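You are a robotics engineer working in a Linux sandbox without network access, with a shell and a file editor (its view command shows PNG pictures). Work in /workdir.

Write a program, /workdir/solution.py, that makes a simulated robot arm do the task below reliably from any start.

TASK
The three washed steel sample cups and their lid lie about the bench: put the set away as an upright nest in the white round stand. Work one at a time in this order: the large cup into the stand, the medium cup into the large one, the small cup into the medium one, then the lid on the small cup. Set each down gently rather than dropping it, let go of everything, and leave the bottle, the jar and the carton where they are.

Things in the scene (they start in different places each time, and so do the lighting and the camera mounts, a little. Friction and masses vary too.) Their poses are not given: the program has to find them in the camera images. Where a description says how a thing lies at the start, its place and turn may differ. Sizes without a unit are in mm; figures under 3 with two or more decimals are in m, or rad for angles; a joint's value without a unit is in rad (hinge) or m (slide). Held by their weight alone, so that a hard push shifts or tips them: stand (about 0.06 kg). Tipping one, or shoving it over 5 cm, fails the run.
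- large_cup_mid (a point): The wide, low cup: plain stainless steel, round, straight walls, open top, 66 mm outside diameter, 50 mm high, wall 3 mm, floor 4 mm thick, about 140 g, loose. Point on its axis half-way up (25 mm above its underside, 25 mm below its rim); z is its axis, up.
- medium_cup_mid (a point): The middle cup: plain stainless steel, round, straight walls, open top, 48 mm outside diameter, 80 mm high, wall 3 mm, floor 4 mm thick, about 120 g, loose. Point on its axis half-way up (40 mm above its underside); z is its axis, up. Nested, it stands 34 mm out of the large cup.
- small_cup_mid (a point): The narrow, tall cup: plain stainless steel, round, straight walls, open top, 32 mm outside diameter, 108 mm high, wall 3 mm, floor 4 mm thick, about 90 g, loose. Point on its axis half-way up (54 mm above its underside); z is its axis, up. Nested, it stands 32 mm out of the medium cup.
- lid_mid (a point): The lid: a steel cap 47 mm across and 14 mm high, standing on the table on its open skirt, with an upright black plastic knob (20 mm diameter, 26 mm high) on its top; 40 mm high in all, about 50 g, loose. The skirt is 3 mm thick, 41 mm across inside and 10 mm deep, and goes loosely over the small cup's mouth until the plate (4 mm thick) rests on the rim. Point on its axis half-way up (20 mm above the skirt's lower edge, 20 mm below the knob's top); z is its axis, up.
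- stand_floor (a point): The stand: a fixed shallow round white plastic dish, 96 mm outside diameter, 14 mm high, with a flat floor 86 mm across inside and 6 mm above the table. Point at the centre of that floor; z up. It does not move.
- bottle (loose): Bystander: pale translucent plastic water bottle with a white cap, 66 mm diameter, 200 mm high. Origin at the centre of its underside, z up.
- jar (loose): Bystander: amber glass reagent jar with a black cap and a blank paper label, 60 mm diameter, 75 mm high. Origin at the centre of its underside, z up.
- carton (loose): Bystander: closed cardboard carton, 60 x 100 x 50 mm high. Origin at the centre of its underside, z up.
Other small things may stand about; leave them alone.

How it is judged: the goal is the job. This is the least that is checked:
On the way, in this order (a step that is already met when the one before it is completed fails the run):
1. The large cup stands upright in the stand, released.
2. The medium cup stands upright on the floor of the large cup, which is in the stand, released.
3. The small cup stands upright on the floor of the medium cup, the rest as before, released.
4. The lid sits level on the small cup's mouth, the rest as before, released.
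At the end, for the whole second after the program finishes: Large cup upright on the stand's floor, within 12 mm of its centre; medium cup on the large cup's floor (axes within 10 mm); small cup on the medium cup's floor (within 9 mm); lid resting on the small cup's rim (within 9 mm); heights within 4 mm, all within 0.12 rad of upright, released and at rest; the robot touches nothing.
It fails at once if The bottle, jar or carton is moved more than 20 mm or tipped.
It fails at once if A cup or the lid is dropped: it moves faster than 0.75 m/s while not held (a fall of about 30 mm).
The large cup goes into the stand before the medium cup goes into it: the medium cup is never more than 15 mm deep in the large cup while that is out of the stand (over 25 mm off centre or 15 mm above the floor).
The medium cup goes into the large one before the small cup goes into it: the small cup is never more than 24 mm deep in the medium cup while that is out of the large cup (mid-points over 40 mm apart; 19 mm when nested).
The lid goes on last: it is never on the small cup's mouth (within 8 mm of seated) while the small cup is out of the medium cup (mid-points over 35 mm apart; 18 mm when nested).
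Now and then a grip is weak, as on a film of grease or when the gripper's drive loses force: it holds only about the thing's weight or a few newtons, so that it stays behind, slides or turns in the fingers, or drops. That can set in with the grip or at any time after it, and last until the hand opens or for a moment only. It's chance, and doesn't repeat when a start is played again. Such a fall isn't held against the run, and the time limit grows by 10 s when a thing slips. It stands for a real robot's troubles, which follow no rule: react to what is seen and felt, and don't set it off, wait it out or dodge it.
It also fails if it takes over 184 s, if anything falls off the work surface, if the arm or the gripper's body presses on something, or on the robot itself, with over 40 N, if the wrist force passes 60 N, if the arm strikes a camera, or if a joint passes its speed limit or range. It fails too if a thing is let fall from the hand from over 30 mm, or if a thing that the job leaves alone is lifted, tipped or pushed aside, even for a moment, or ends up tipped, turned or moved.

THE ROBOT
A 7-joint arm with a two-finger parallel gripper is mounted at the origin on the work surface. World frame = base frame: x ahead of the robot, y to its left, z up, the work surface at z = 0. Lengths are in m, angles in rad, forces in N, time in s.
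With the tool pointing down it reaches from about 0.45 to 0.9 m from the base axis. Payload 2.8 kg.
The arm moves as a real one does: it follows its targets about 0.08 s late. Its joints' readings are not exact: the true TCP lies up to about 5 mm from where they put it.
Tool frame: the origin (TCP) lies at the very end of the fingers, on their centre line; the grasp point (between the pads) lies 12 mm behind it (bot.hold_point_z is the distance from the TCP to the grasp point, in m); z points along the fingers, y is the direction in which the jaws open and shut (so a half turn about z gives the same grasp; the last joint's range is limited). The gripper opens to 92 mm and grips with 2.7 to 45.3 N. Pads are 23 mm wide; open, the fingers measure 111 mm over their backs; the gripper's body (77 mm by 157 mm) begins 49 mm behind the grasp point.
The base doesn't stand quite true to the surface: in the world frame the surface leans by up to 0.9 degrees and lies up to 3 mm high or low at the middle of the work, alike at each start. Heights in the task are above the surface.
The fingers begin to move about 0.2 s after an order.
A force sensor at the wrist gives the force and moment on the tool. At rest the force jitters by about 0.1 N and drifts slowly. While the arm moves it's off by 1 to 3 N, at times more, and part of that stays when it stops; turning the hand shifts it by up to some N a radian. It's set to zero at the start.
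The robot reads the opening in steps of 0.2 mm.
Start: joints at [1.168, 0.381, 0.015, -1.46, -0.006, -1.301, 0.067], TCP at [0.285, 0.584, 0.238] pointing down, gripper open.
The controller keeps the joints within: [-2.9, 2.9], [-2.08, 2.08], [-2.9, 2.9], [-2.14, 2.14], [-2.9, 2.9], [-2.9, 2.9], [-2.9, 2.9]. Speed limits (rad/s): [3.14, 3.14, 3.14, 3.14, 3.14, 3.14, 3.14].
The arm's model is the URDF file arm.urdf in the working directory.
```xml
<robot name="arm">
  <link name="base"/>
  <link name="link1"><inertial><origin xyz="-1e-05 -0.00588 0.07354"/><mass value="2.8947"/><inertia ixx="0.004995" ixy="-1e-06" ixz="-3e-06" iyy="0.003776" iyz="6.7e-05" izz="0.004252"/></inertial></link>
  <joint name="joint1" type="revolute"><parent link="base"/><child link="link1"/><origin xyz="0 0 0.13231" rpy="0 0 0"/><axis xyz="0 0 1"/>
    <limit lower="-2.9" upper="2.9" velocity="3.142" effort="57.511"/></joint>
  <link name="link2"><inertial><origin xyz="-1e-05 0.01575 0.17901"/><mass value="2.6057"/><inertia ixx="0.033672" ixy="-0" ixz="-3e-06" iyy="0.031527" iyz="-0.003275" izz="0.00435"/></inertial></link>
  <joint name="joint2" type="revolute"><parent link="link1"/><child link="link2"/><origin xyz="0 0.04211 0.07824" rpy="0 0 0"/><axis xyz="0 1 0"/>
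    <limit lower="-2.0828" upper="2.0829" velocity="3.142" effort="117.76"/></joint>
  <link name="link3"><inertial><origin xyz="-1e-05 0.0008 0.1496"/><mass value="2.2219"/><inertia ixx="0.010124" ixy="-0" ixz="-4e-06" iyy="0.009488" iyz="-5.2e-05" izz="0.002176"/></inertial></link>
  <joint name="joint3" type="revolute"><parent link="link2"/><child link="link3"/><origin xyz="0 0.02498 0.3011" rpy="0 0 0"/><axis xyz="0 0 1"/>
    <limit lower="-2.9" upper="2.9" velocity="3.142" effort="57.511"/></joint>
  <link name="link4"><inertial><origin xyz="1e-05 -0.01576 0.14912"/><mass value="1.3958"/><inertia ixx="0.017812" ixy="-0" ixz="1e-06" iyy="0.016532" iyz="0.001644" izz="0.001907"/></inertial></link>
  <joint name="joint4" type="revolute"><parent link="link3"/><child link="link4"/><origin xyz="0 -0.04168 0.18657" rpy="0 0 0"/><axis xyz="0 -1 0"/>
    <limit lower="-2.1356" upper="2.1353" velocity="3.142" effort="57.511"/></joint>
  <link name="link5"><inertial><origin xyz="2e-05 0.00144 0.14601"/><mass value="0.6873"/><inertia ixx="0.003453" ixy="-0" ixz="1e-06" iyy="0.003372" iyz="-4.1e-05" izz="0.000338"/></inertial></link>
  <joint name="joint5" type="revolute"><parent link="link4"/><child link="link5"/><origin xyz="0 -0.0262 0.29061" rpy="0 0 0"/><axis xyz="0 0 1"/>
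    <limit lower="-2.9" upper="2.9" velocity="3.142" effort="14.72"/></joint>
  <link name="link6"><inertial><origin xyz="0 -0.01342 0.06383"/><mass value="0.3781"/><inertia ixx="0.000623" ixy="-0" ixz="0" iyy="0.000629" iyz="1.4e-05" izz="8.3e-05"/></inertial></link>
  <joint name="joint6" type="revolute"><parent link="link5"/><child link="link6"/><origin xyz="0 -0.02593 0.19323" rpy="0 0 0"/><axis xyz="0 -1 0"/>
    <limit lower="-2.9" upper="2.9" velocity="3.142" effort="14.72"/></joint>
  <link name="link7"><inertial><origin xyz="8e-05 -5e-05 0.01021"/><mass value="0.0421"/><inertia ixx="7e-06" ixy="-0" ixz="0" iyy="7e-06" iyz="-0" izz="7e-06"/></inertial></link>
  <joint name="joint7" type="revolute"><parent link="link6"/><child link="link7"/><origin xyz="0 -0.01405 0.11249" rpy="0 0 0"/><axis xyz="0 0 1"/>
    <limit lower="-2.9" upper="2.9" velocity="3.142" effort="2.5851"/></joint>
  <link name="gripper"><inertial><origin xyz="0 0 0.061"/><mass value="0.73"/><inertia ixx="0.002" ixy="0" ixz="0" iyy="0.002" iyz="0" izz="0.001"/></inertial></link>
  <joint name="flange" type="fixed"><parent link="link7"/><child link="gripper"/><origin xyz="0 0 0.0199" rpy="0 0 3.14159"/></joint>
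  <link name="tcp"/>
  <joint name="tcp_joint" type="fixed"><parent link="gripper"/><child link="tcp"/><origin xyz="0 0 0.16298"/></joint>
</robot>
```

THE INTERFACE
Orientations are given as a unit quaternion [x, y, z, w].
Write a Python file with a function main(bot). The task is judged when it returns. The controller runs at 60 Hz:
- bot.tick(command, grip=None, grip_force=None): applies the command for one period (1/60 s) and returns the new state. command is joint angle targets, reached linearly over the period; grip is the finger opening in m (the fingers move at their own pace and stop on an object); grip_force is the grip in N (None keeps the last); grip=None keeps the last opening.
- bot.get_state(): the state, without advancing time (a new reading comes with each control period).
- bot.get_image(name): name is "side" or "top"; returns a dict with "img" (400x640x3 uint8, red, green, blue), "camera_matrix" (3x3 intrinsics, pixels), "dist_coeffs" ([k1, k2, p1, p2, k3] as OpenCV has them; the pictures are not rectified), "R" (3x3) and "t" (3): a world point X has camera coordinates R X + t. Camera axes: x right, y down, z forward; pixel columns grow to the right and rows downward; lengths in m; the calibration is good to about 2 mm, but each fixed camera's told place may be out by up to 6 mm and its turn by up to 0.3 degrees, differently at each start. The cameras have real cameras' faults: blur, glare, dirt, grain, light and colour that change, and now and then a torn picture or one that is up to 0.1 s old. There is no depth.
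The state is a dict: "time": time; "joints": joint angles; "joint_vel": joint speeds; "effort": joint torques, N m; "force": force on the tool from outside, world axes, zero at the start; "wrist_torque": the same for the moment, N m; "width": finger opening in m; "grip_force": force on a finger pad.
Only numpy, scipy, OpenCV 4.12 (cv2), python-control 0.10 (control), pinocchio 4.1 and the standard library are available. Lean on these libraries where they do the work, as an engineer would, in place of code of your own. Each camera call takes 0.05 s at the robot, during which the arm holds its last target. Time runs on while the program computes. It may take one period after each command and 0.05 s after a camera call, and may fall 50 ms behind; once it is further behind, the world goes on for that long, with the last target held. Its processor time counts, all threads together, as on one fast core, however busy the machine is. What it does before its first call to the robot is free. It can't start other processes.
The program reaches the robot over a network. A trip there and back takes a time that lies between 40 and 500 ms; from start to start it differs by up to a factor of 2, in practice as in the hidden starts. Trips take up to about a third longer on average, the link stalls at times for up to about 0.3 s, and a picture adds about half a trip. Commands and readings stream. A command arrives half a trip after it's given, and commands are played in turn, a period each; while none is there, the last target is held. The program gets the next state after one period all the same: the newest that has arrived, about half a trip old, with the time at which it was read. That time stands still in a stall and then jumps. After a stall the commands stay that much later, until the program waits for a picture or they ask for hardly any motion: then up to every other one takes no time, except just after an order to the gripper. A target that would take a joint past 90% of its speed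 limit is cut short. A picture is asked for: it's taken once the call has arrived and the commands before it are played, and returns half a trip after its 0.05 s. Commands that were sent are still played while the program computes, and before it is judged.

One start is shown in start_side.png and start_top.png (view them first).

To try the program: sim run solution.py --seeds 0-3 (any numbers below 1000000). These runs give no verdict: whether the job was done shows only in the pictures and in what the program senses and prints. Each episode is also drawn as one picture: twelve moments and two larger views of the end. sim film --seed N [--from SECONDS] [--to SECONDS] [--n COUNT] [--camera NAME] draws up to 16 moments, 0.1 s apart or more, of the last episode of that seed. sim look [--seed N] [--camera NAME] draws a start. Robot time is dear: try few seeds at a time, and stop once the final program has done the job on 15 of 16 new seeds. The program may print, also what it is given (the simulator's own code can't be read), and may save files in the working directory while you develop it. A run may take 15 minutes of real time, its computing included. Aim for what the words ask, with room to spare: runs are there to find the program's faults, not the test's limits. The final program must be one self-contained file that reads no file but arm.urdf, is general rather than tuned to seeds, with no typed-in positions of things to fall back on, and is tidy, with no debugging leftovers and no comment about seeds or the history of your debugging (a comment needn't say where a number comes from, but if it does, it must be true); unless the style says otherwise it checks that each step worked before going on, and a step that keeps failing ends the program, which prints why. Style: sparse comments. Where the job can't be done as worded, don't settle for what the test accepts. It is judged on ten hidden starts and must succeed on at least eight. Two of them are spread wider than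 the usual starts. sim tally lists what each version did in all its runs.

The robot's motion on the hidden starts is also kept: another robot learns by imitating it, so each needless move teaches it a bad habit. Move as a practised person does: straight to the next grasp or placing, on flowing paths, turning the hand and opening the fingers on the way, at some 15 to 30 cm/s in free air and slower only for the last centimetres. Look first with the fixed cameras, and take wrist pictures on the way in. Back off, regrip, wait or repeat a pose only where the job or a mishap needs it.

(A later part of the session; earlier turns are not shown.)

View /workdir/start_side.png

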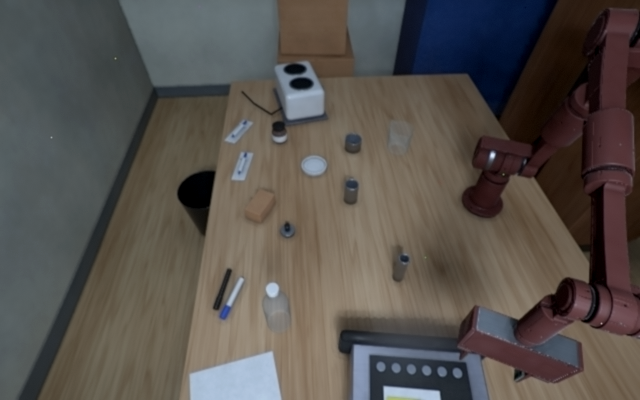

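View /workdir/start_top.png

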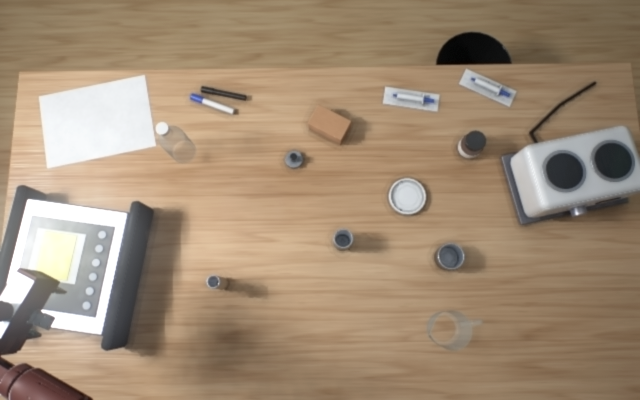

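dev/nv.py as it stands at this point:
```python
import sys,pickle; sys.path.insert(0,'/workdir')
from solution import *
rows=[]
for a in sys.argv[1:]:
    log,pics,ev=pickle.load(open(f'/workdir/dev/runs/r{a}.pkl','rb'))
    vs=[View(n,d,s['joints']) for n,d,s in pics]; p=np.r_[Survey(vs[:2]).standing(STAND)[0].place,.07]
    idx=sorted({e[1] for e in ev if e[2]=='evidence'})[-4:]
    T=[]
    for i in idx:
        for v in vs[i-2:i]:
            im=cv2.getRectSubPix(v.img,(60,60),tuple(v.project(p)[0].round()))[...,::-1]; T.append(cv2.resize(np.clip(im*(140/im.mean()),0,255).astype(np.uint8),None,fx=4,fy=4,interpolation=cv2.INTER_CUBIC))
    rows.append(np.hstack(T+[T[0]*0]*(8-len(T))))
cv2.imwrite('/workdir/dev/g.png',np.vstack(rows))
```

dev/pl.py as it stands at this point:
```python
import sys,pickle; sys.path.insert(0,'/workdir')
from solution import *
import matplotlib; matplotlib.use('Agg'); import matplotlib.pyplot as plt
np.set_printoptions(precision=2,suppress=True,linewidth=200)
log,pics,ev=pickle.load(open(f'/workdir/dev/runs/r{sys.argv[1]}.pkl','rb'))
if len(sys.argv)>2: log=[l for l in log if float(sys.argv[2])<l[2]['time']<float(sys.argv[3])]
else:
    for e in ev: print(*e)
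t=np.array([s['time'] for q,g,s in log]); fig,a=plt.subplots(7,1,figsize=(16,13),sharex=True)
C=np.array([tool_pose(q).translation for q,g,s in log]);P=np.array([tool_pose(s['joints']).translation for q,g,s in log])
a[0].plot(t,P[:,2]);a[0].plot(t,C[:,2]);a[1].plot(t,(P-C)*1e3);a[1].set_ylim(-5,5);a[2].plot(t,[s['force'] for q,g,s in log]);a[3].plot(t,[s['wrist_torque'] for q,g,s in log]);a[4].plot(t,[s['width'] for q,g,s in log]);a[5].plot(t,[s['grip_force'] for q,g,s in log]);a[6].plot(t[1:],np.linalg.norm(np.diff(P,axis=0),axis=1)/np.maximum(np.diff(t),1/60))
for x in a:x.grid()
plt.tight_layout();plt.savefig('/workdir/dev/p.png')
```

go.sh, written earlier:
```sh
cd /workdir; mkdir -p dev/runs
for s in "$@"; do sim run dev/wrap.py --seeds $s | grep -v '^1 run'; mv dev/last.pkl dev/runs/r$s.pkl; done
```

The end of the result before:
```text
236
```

```bash
cd /workdir; rm dev/fault.json; bash dev/go.sh 100 101 102 103 104 105; python dev/nv.py 100 101 102 103 104 105
```

View /workdir/dev/g.png

```text
seed 100: ran (47.54 s, 0.42 s of it while the program computed)
  peaks (forces smoothed over 0.04 s; joint_speed as a share of its limit): {'wrist_N': 11.51, 'joint_speed': 0.26}
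  printed:
    Mishap: the grip on the medium cup went weak.
    Mishap: the grip on the small cup went weak.
    The set is put away.
    touch [-0.8, None, -2.3, 1.4, -0.1, -0.4] off [[-0.3, -2.0], [-0.2, -2.0], [0.3, -0.5], [0.4, -0.7], [-1.4, -0.6], [-0.5, 0.1]] ev [0.41, 0.52, 0.4, 0.61, 0.94, 0.24, 0.65, 0.4, 0.95, None, 0.83, 0.24]
seed 100 drawn, picture: /workdir/pics/film_27_100.png
seed 101: ran (34.01 s, 0.42 s of it while the program computed)
  peaks (forces smoothed over 0.04 s; joint_speed as a share of its limit): {'wrist_N': 12.15, 'joint_speed': 0.34}
  printed:
    The set is put away.
    touch [-0.6, 2.0, -1.1, 0.7] off [[-0.1, 0.2], [-0.0, -1.6], [-0.8, -0.4], [-0.6, -1.2]] ev [0.54, 1.08, 0.29, 1.11, 0.32, 0.79, 0.38, 0.57]
seed 101 drawn, picture: /workdir/pics/film_28_101.png
seed 102: ran (31.0 s, 0.32 s of it while the program computed)
  peaks (forces smoothed over 0.04 s; joint_speed as a share of its limit): {'wrist_N': 18.33, 'joint_speed': 0.3}
  printed:
    The set is put away.
    touch [-1.9, -0.2, -0.2, 0.4] off [[1.8, 0.9], [-0.8, -1.6], [-0.0, -0.2], [0.8, -0.2]] ev [0.52, 0.78, 0.83, 0.5, 0.46, 0.43, None, 0.47]
seed 102 drawn, picture: /workdir/pics/film_29_102.png
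seed 103: ran (36.95 s, 0.44 s of it while the program computed)
  peaks (forces smoothed over 0.04 s; joint_speed as a share of its limit): {'wrist_N': 13.93, 'joint_speed': 0.19}
  printed:
    The set is put away.
    touch [0.9, -0.2, 1.7, -0.4] off [[3.1, -0.7], [1.5, 0.2], [0.7, -0.9], [0.2, 0.3]] ev [0.53, 0.66, 0.73, 0.23, 0.43, 0.27, None, 0.26]
seed 103 drawn, picture: /workdir/pics/film_30_103.png
seed 104: ran (44.01 s, 0.45 s of it while the program computed)
  peaks (forces smoothed over 0.04 s; joint_speed as a share of its limit): {'wrist_N': 18.28, 'joint_speed': 0.46}
  printed:
    Mishap: the grip on the medium cup went weak.
    Mishap: the grip on the lid went weak.
    The set is put away.
    touch [-2.7, None, -1.0, -0.3, None, -1.5] off [[-0.6, 0.3], [-2.3, -4.8], [0.6, -1.2], [0.1, 0.5], [0.0, 0.3], [0.1, -0.1]] ev [0.26, None, 0.31, 0.91, 0.38, 0.59, None, 0.48, None, 0.49, None, 0.89]
seed 104 drawn, picture: /workdir/pics/film_31_104.png
seed 105: ran (111.82 s, 4.28 s of it while the program computed)
  peaks (forces smoothed over 0.04 s; joint_speed as a share of its limit): {'wrist_N': 6.86, 'joint_speed': 0.22}
  printed:
    Mishap: the large cup is not in its place.
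      . 17.025 12 search ('large cup', True, array([554.94, 336.56,   6.22]), None)
    Mishap: the large cup is not in its place.
      . 24.6083 16 search ('large cup', True, array([554.76, 336.8 ,   6.28]), None)
    Mishap: the large cup is not in its place.
      . 31.4333 20 search ('large cup', True, array([554.57, 336.85,   6.36]), None)
    Mishap: the large cup is not in its place.
      . 38.2417 24 search ('large cup', True, array([554.37, 336.92,   6.44]), None)
    Mishap: the large cup is not in its place.
      . 45.275 28 search ('large cup', True, array([554.14, 337.03,   6.5 ]), None)
    Mishap: the large cup is not in its place.
      . 52.1833 32 search ('large cup', True, array([554.  , 337.11,   6.54]), None)
    Mishap: the large cup is not in its place.
      . 58.9333 36 search ('large cup', True, array([553.92, 337.18,   6.57]), None)
    Mishap: the large cup is not in its place.
      . 65.45 40 search ('large cup', True, array([553.81, 337.25,   6.59]), None)
    Mishap: the large cup is not in its place.
      . 72.425 44 search ('large cup', True, array([553.69, 337.36,   6.64]), None)
    Mishap: the large cup is not in its place.
      . 79.325 48 search ('large cup', True, array([553.57, 337.45,   6.69]), None)
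    Mishap: the large cup is not in its place.
      . 86.1333 52 search ('large cup', True, array([553.45, 337.45,   6.72]), None)
    Mishap: the large cup is not in its place.
      . 93.3917 56 search ('large cup', True, array([554.26, 336.55,   6.82]), None)
    Mishap: the large cup is not in its place.
      . 100.3083 60 search ('large cup', True, array([553.26, 337.55,   6.76]), None)
    Mishap: the large cup is not in its place.
      . 107.2083 64 search ('large cup', True, array([553.21, 337.62,   6.78]), None)
    Mishap: the large cup is not in its place.
    Stopped: the large cup could not be put away.
    touch [-1.1] off [[12.0, 10.4], [3.4, -1.4], [11.8, 10.4], [3.5, -1.2], [11.8, 10.6], [3.5, -1.3], [12.0, 10.5], [3.5, -1.3], [11.9, 10.4], [3.5, -1.3], [12.0, 10.5], [3.5, -1.3], [12.1, 10.4], [3.5, -1.3], [12.1, 10.1], [3.5, -1.3], [12.2, 10.1], [3.5, -1.2], [12.1, 10.2], [3.5, -1.2], [12.2, 10.3], [3.5, -1.2], [12.2, 10.3], [4.3, -2.2], [11.7, 9.8], [3.4, -1.2], [12.2, 10.2], [3.5, -1.2], [12.3, 10.4]] ev [0.24, 0.42, 0.35, 0.51, 0.24, 0.42, 0.35, 0.54, 0.24, 0.44, 0.36, 0.6, 0.24, 0.44, 0.36, 0.61, 0.25, 0.43, 0.36, 0.57, 0.24, 0.43, 0.35, 0.6, 0.23, 0.43, 0.36, 0.59, 0.24, 0.42, 0.36, 0.59, 0.25, 0.43, 0.36, 0.59, 0.24, 0.39, 0.36, 0.59, 0.24, 0.4, 0.36, 0.6, 0.24, 0.41, 0.34, 0.63, 0.24, 0.45, 0.36, 0.56, 0.24, 0.39, 0.36, 0.6, 0.25, 0.42]
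seed 105 drawn, picture: /workdir/pics/film_32_105.png
```

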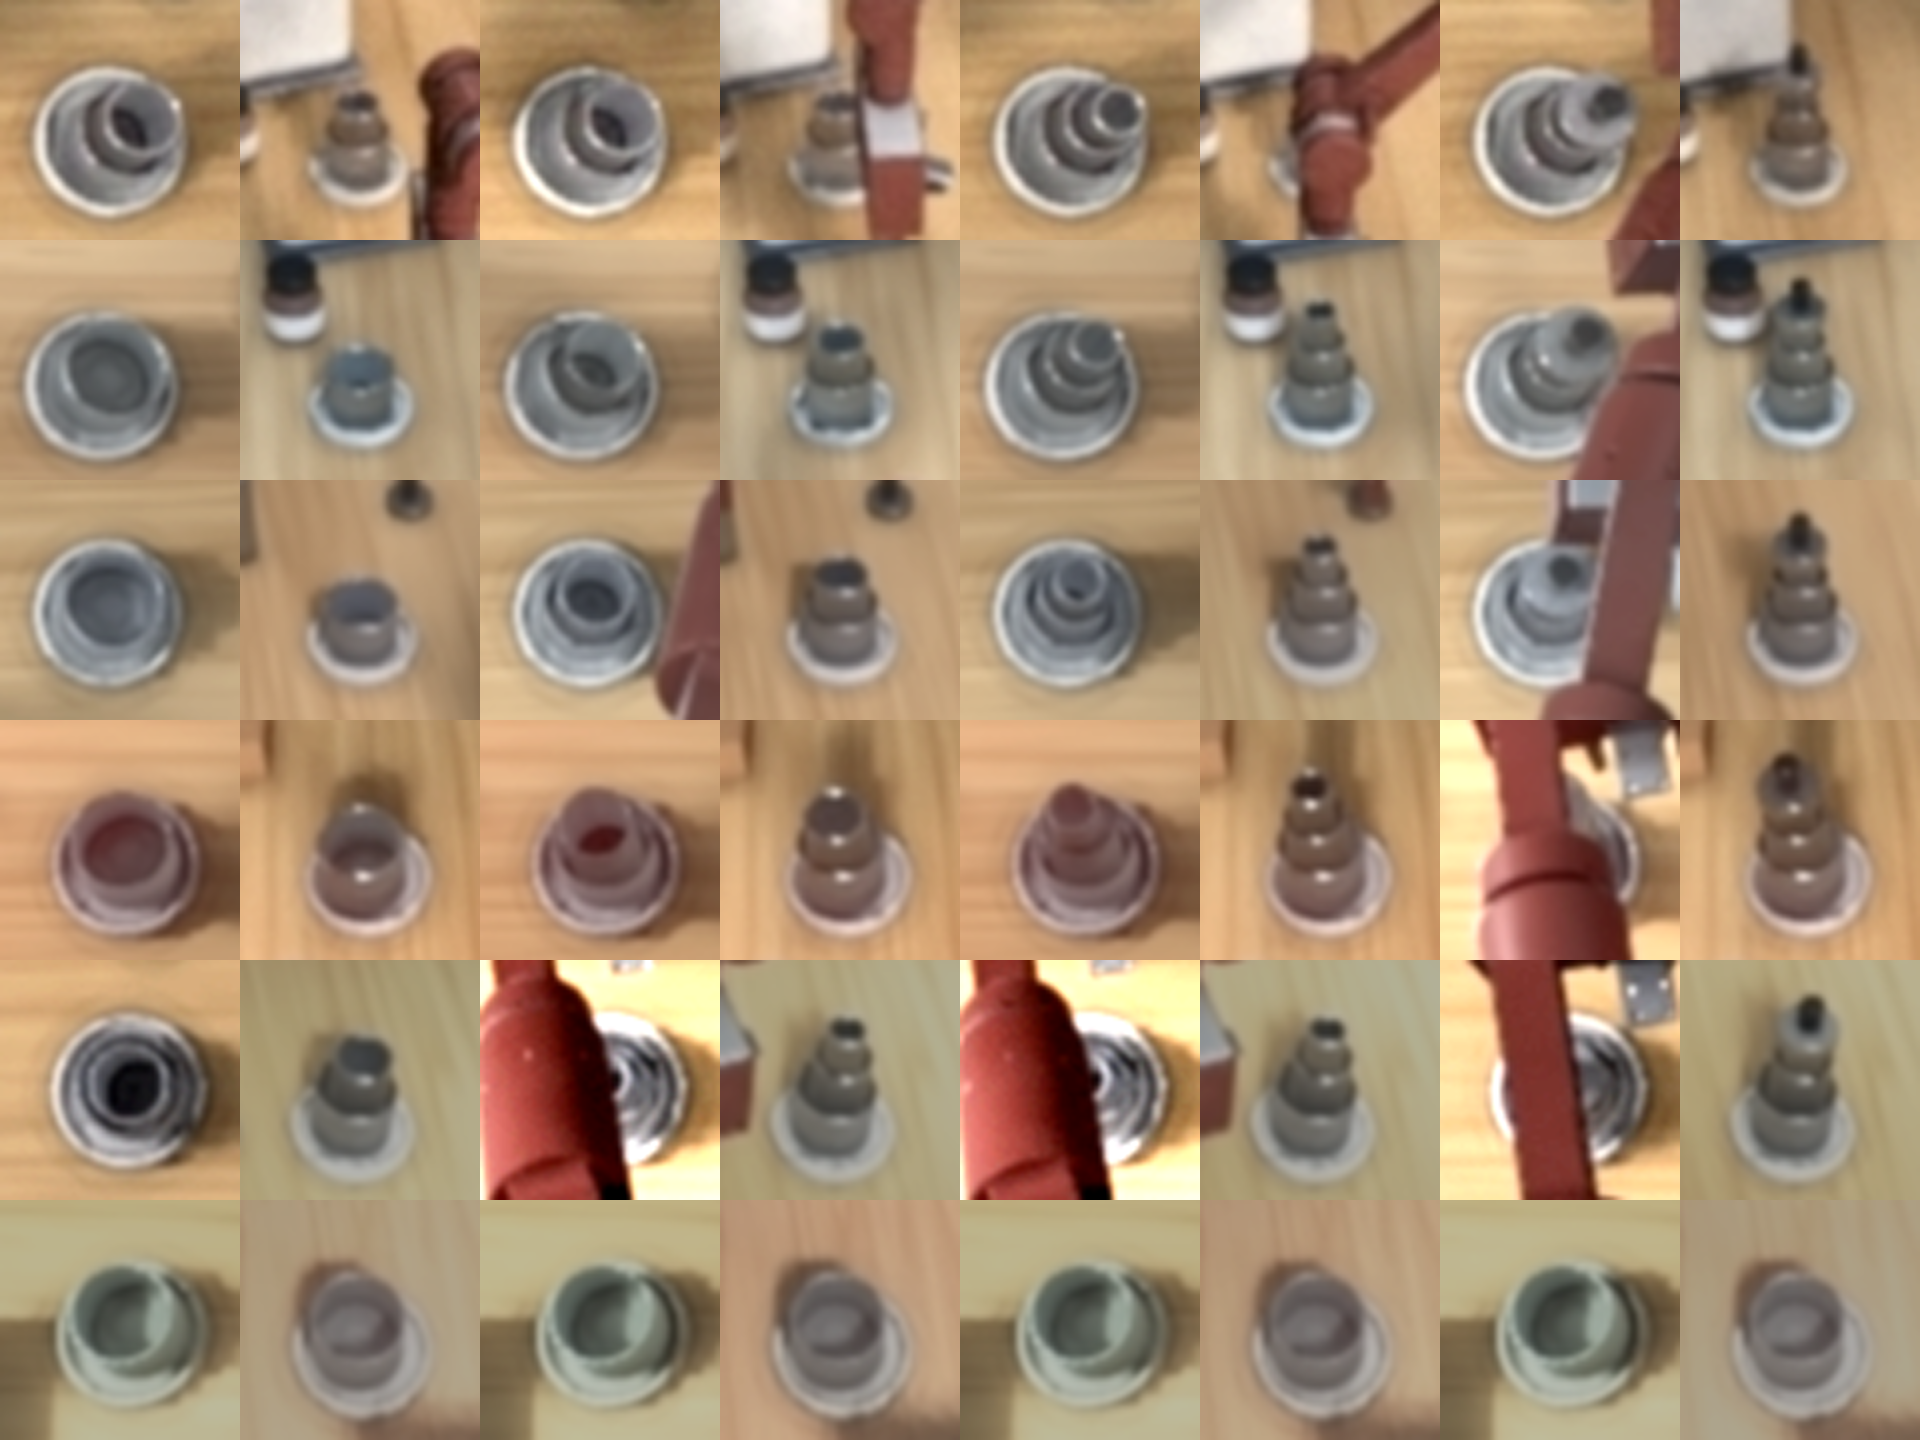

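```bash
cd /workdir; export OMP_NUM_THREADS=1 OPENBLAS_NUM_THREADS=1; python dev/pl.py 105 | sed -n '8,50p' | cut -c1-140;  python dev/pl.py 104 | sed -n '17,70p' | cut -c1-140
```

```text
0 2 see_thing ('top', 'stand', True, array([-1.59, -1.76]), 0.81)
0 2 see_thing ('side', 'stand', True, array([ 2.33, -3.48]), 0.9)
0 2 see_thing ('top', 'large cup', True, array([-1.13,  1.04]), 0.74)
0 2 see_thing ('side', 'large cup', True, array([-0.88,  0.16]), 0.65)
0 2 see_thing ('top', 'medium cup', True, array([-0.67, -0.16]), 0.73)
0 2 see_thing ('side', 'medium cup', True, array([ 0.64, -1.03]), 0.74)
0 2 see_thing ('top', 'small cup', True, array([-0.42,  0.43]), 0.68)
0 2 see_thing ('side', 'small cup', True, array([-0.11, -0.28]), 0.37)
0 2 see_thing ('top', 'lid', True, array([-0.88,  0.47]), 0.84)
0 2 see_thing ('side', 'lid', True, array([ 0.12, -0.32]), 0.74)
4.3417 4 see_hand ('top', True, array([ 0.06, -0.23]), 0.86)
4.3417 4 see_hand ('side', True, array([0.33, 0.14]), 0.81)
4.3417 4 see_thing ('top', 'stand', True, array([0.02, 0.02]), 0.8)
4.3417 4 see_thing ('side', 'stand', True, array([0.3 , 0.14]), 0.91)
4.3417 4 see_thing ('top', 'large cup', None)
4.3417 4 see_thing ('side', 'large cup', None)
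5.725 6 see_hand ('top', True, array([-0.03,  0.07]), 0.88)
5.725 6 see_hand ('side', True, array([0.04, 0.02]), 0.79)
5.725 6 see_thing ('top', 'stand', True, array([ 0.05, -0.02]), 0.79)
5.725 6 see_thing ('side', 'stand', True, array([0.15, 0.1 ]), 0.92)
9.65 6 lower ('large cup', -1.1, array([ 0.25,  0.  , 23.81]))
9.85 8 see_hand ('top', True, array([ 0.47, -1.74]), 0.78)
9.85 8 see_hand ('side', True, array([-0.37, -0.69]), 0.82)
9.85 8 see_thing ('top', 'medium cup', True, array([-0.08, -0.11]), 0.72)
9.85 8 see_thing ('side', 'medium cup', True, array([ 0.14, -0.4 ]), 0.72)
12.7417 10 see_hand ('top', True, array([0.05, 0.04]), 0.86)
12.7417 10 see_hand ('side', True, array([0.58, 0.5 ]), 0.79)
12.7417 10 see_thing ('top', 'large cup', False, array([-4.21, -3.96]), 0.43)
12.7417 10 see_thing ('side', 'large cup', False, array([-2.71, -2.93]), 0.44)
12.7417 10 see_thing ('top', 'large cup', True, array([-4.37, -4.18]), 0.44)
12.7417 10 see_thing ('side', 'large cup', True, array([1.79, 0.91]), 0.48)
12.7417 10 evidence ('top', 'large cup', np.float32(0.23984124))
12.7417 10 evidence ('side', 'large cup', np.float32(0.41818473))
12.7417 10 is_centred ('large cup', array([11.95, 10.44]))
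17.025 12 see_thing ('top', 'medium cup', True, array([-0.05, -0.14]), 0.75)
17.025 12 see_thing ('side', 'medium cup', True, array([ 0.06, -0.42]), 0.73)
17.025 12 see_thing ('top', 'small cup', None)
17.025 12 see_thing ('side', 'small cup', True, array([-0.22,  0.06]), 0.58)
17.025 12 see_thing ('top', 'lid', None)
17.025 12 see_thing ('side', 'lid', True, array([-0.05, -0.08]), 0.75)
17.025 12 standing ('large cup', [(0.32, array([0.72, 0.14])), (0.2, array([0.23, 0.52]))])
17.025 12 lying ('large cup', [(0.27, array([0.23, 0.53]), array([-0.5 ,  0.87, -0.  ])), (0.26, array([0.61, 0.42]), array([-0.1 ,  0.99, -
17.025 12 see_thing ('top', 'large cup', True, array([ 0.67, -1.34]), 0.43)
0 2 see_thing ('side', 'lid', True, array([-0.18,  0.08]), 0.79)
4.325 4 see_hand ('top', True, array([0.6, 2.2]), 0.86)
4.325 4 see_hand ('side', True, array([ 0.37, -0.08]), 0.79)
4.325 4 see_thing ('top', 'stand', True, array([0.01, 0.  ]), 0.85)
4.325 4 see_thing ('side', 'stand', True, array([-0.12, -0.46]), 0.88)
4.325 4 see_thing ('top', 'large cup', None)
4.325 4 see_thing ('side', 'large cup', None)
5.6583 6 see_hand ('top', True, array([-0.7 ,  0.12]), 0.86)
5.6583 6 see_hand ('side', True, array([0.26, 0.09]), 0.79)
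5.6583 6 see_thing ('top', 'stand', True, array([-0.03,  0.02]), 0.84)
5.6583 6 see_thing ('side', 'stand', True, array([-0.12, -0.3 ]), 0.82)
8.825 6 lower ('large cup', -2.7, array([-0.41,  0.  , 24.16]))
9.0333 8 see_hand ('top', True, array([-0.51, -0.2 ]), 0.73)
9.0333 8 see_hand ('side', True, array([-0.16, -0.25]), 0.85)
9.0333 8 see_thing ('top', 'medium cup', None)
9.0333 8 see_thing ('side', 'medium cup', True, array([0.1 , 0.12]), 0.66)
11.4167 10 see_hand ('top', True, array([ 0.06, -0.34]), 0.75)
11.4167 10 see_hand ('side', True, array([-0.11, -0.01]), 0.86)
11.4167 10 see_thing ('top', 'large cup', True, array([0.08, 0.8 ]), 0.32)
11.4167 10 see_thing ('side', 'large cup', None)
11.4167 10 evidence ('top', 'large cup', np.float32(0.26176682))
11.4167 10 evidence ('side', 'large cup', None)
11.4167 10 is_centred ('large cup', array([-0.55,  0.32]))
13.6667 10 lower ('medium cup', None, array([-0.14,  0.  , 56.23]))
15.7 12 see_thing ('top', 'medium cup', None)
15.7 12 see_thing ('side', 'medium cup', True, array([-0.63,  0.63]), 0.61)
17.6 14 see_hand ('top', True, array([ 0.06, -0.18]), 0.73)
17.6 14 see_hand ('side', True, array([-0.04,  0.03]), 0.86)
17.6 14 see_thing ('top', 'large cup', False, array([2.14, 0.76]), 0.3)
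17.6 14 see_thing ('side', 'large cup', None)
17.6 14 see_thing ('top', 'large cup', True, array([2.14, 0.76]), 0.3)
17.6 14 see_thing ('side', 'large cup', None)
17.6 14 evidence ('top', 'large cup', np.float32(0.31004637))
17.6 14 evidence ('side', 'large cup', np.float32(0.91317403))
17.6 14 is_centred ('large cup', array([-2.3 , -4.84]))
20.7917 14 lower ('medium cup', -1.0, array([-0.23,  0.  , 56.04]))
20.9917 16 see_hand ('top', True, array([-0.04, -0.11]), 0.76)
20.9917 16 see_hand ('side', True, array([-0.01,  0.04]), 0.87)
20.9917 16 see_thing ('top', 'small cup', True, array([0.05, 0.01]), 0.6)
20.9917 16 see_thing ('side', 'small cup', True, array([-0.01,  0.12]), 0.57)
24.1333 18 see_hand ('top', True, array([-0.5 , -0.19]), 0.79)
24.1333 18 see_hand ('side', True, array([0.14, 0.38]), 0.62)
24.1333 18 see_thing ('top', 'medium cup', True, array([ 0.73, -0.29]), 0.81)
24.1333 18 see_thing ('side', 'medium cup', True, array([-0.14, -0.57]), 0.56)
24.1333 18 evidence ('top', 'medium cup', np.float32(0.37702352))
24.1333 18 evidence ('side', 'medium cup', np.float32(0.58655584))
24.1333 18 is_centred ('medium cup', array([ 0.58, -1.17]))
28.4333 18 lower ('small cup', -0.3, array([ 0.19,  0.  , 84.84]))
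28.65 20 see_hand ('top', True, array([-0.12,  0.  ]), 0.74)
28.65 20 see_hand ('side', True, array([-0.01,  0.09]), 0.84)
28.65 20 see_thing ('top', 'lid', True, array([0.03, 0.02]), 0.72)
28.65 20 see_thing ('side', 'lid', True, array([-0.12,  0.15]), 0.78)
31.05 22 see_hand ('top', True, array([-0.07,  0.04]), 0.83)
31.05 22 see_hand ('side', True, array([0.05, 0.75]), 0.84)
```

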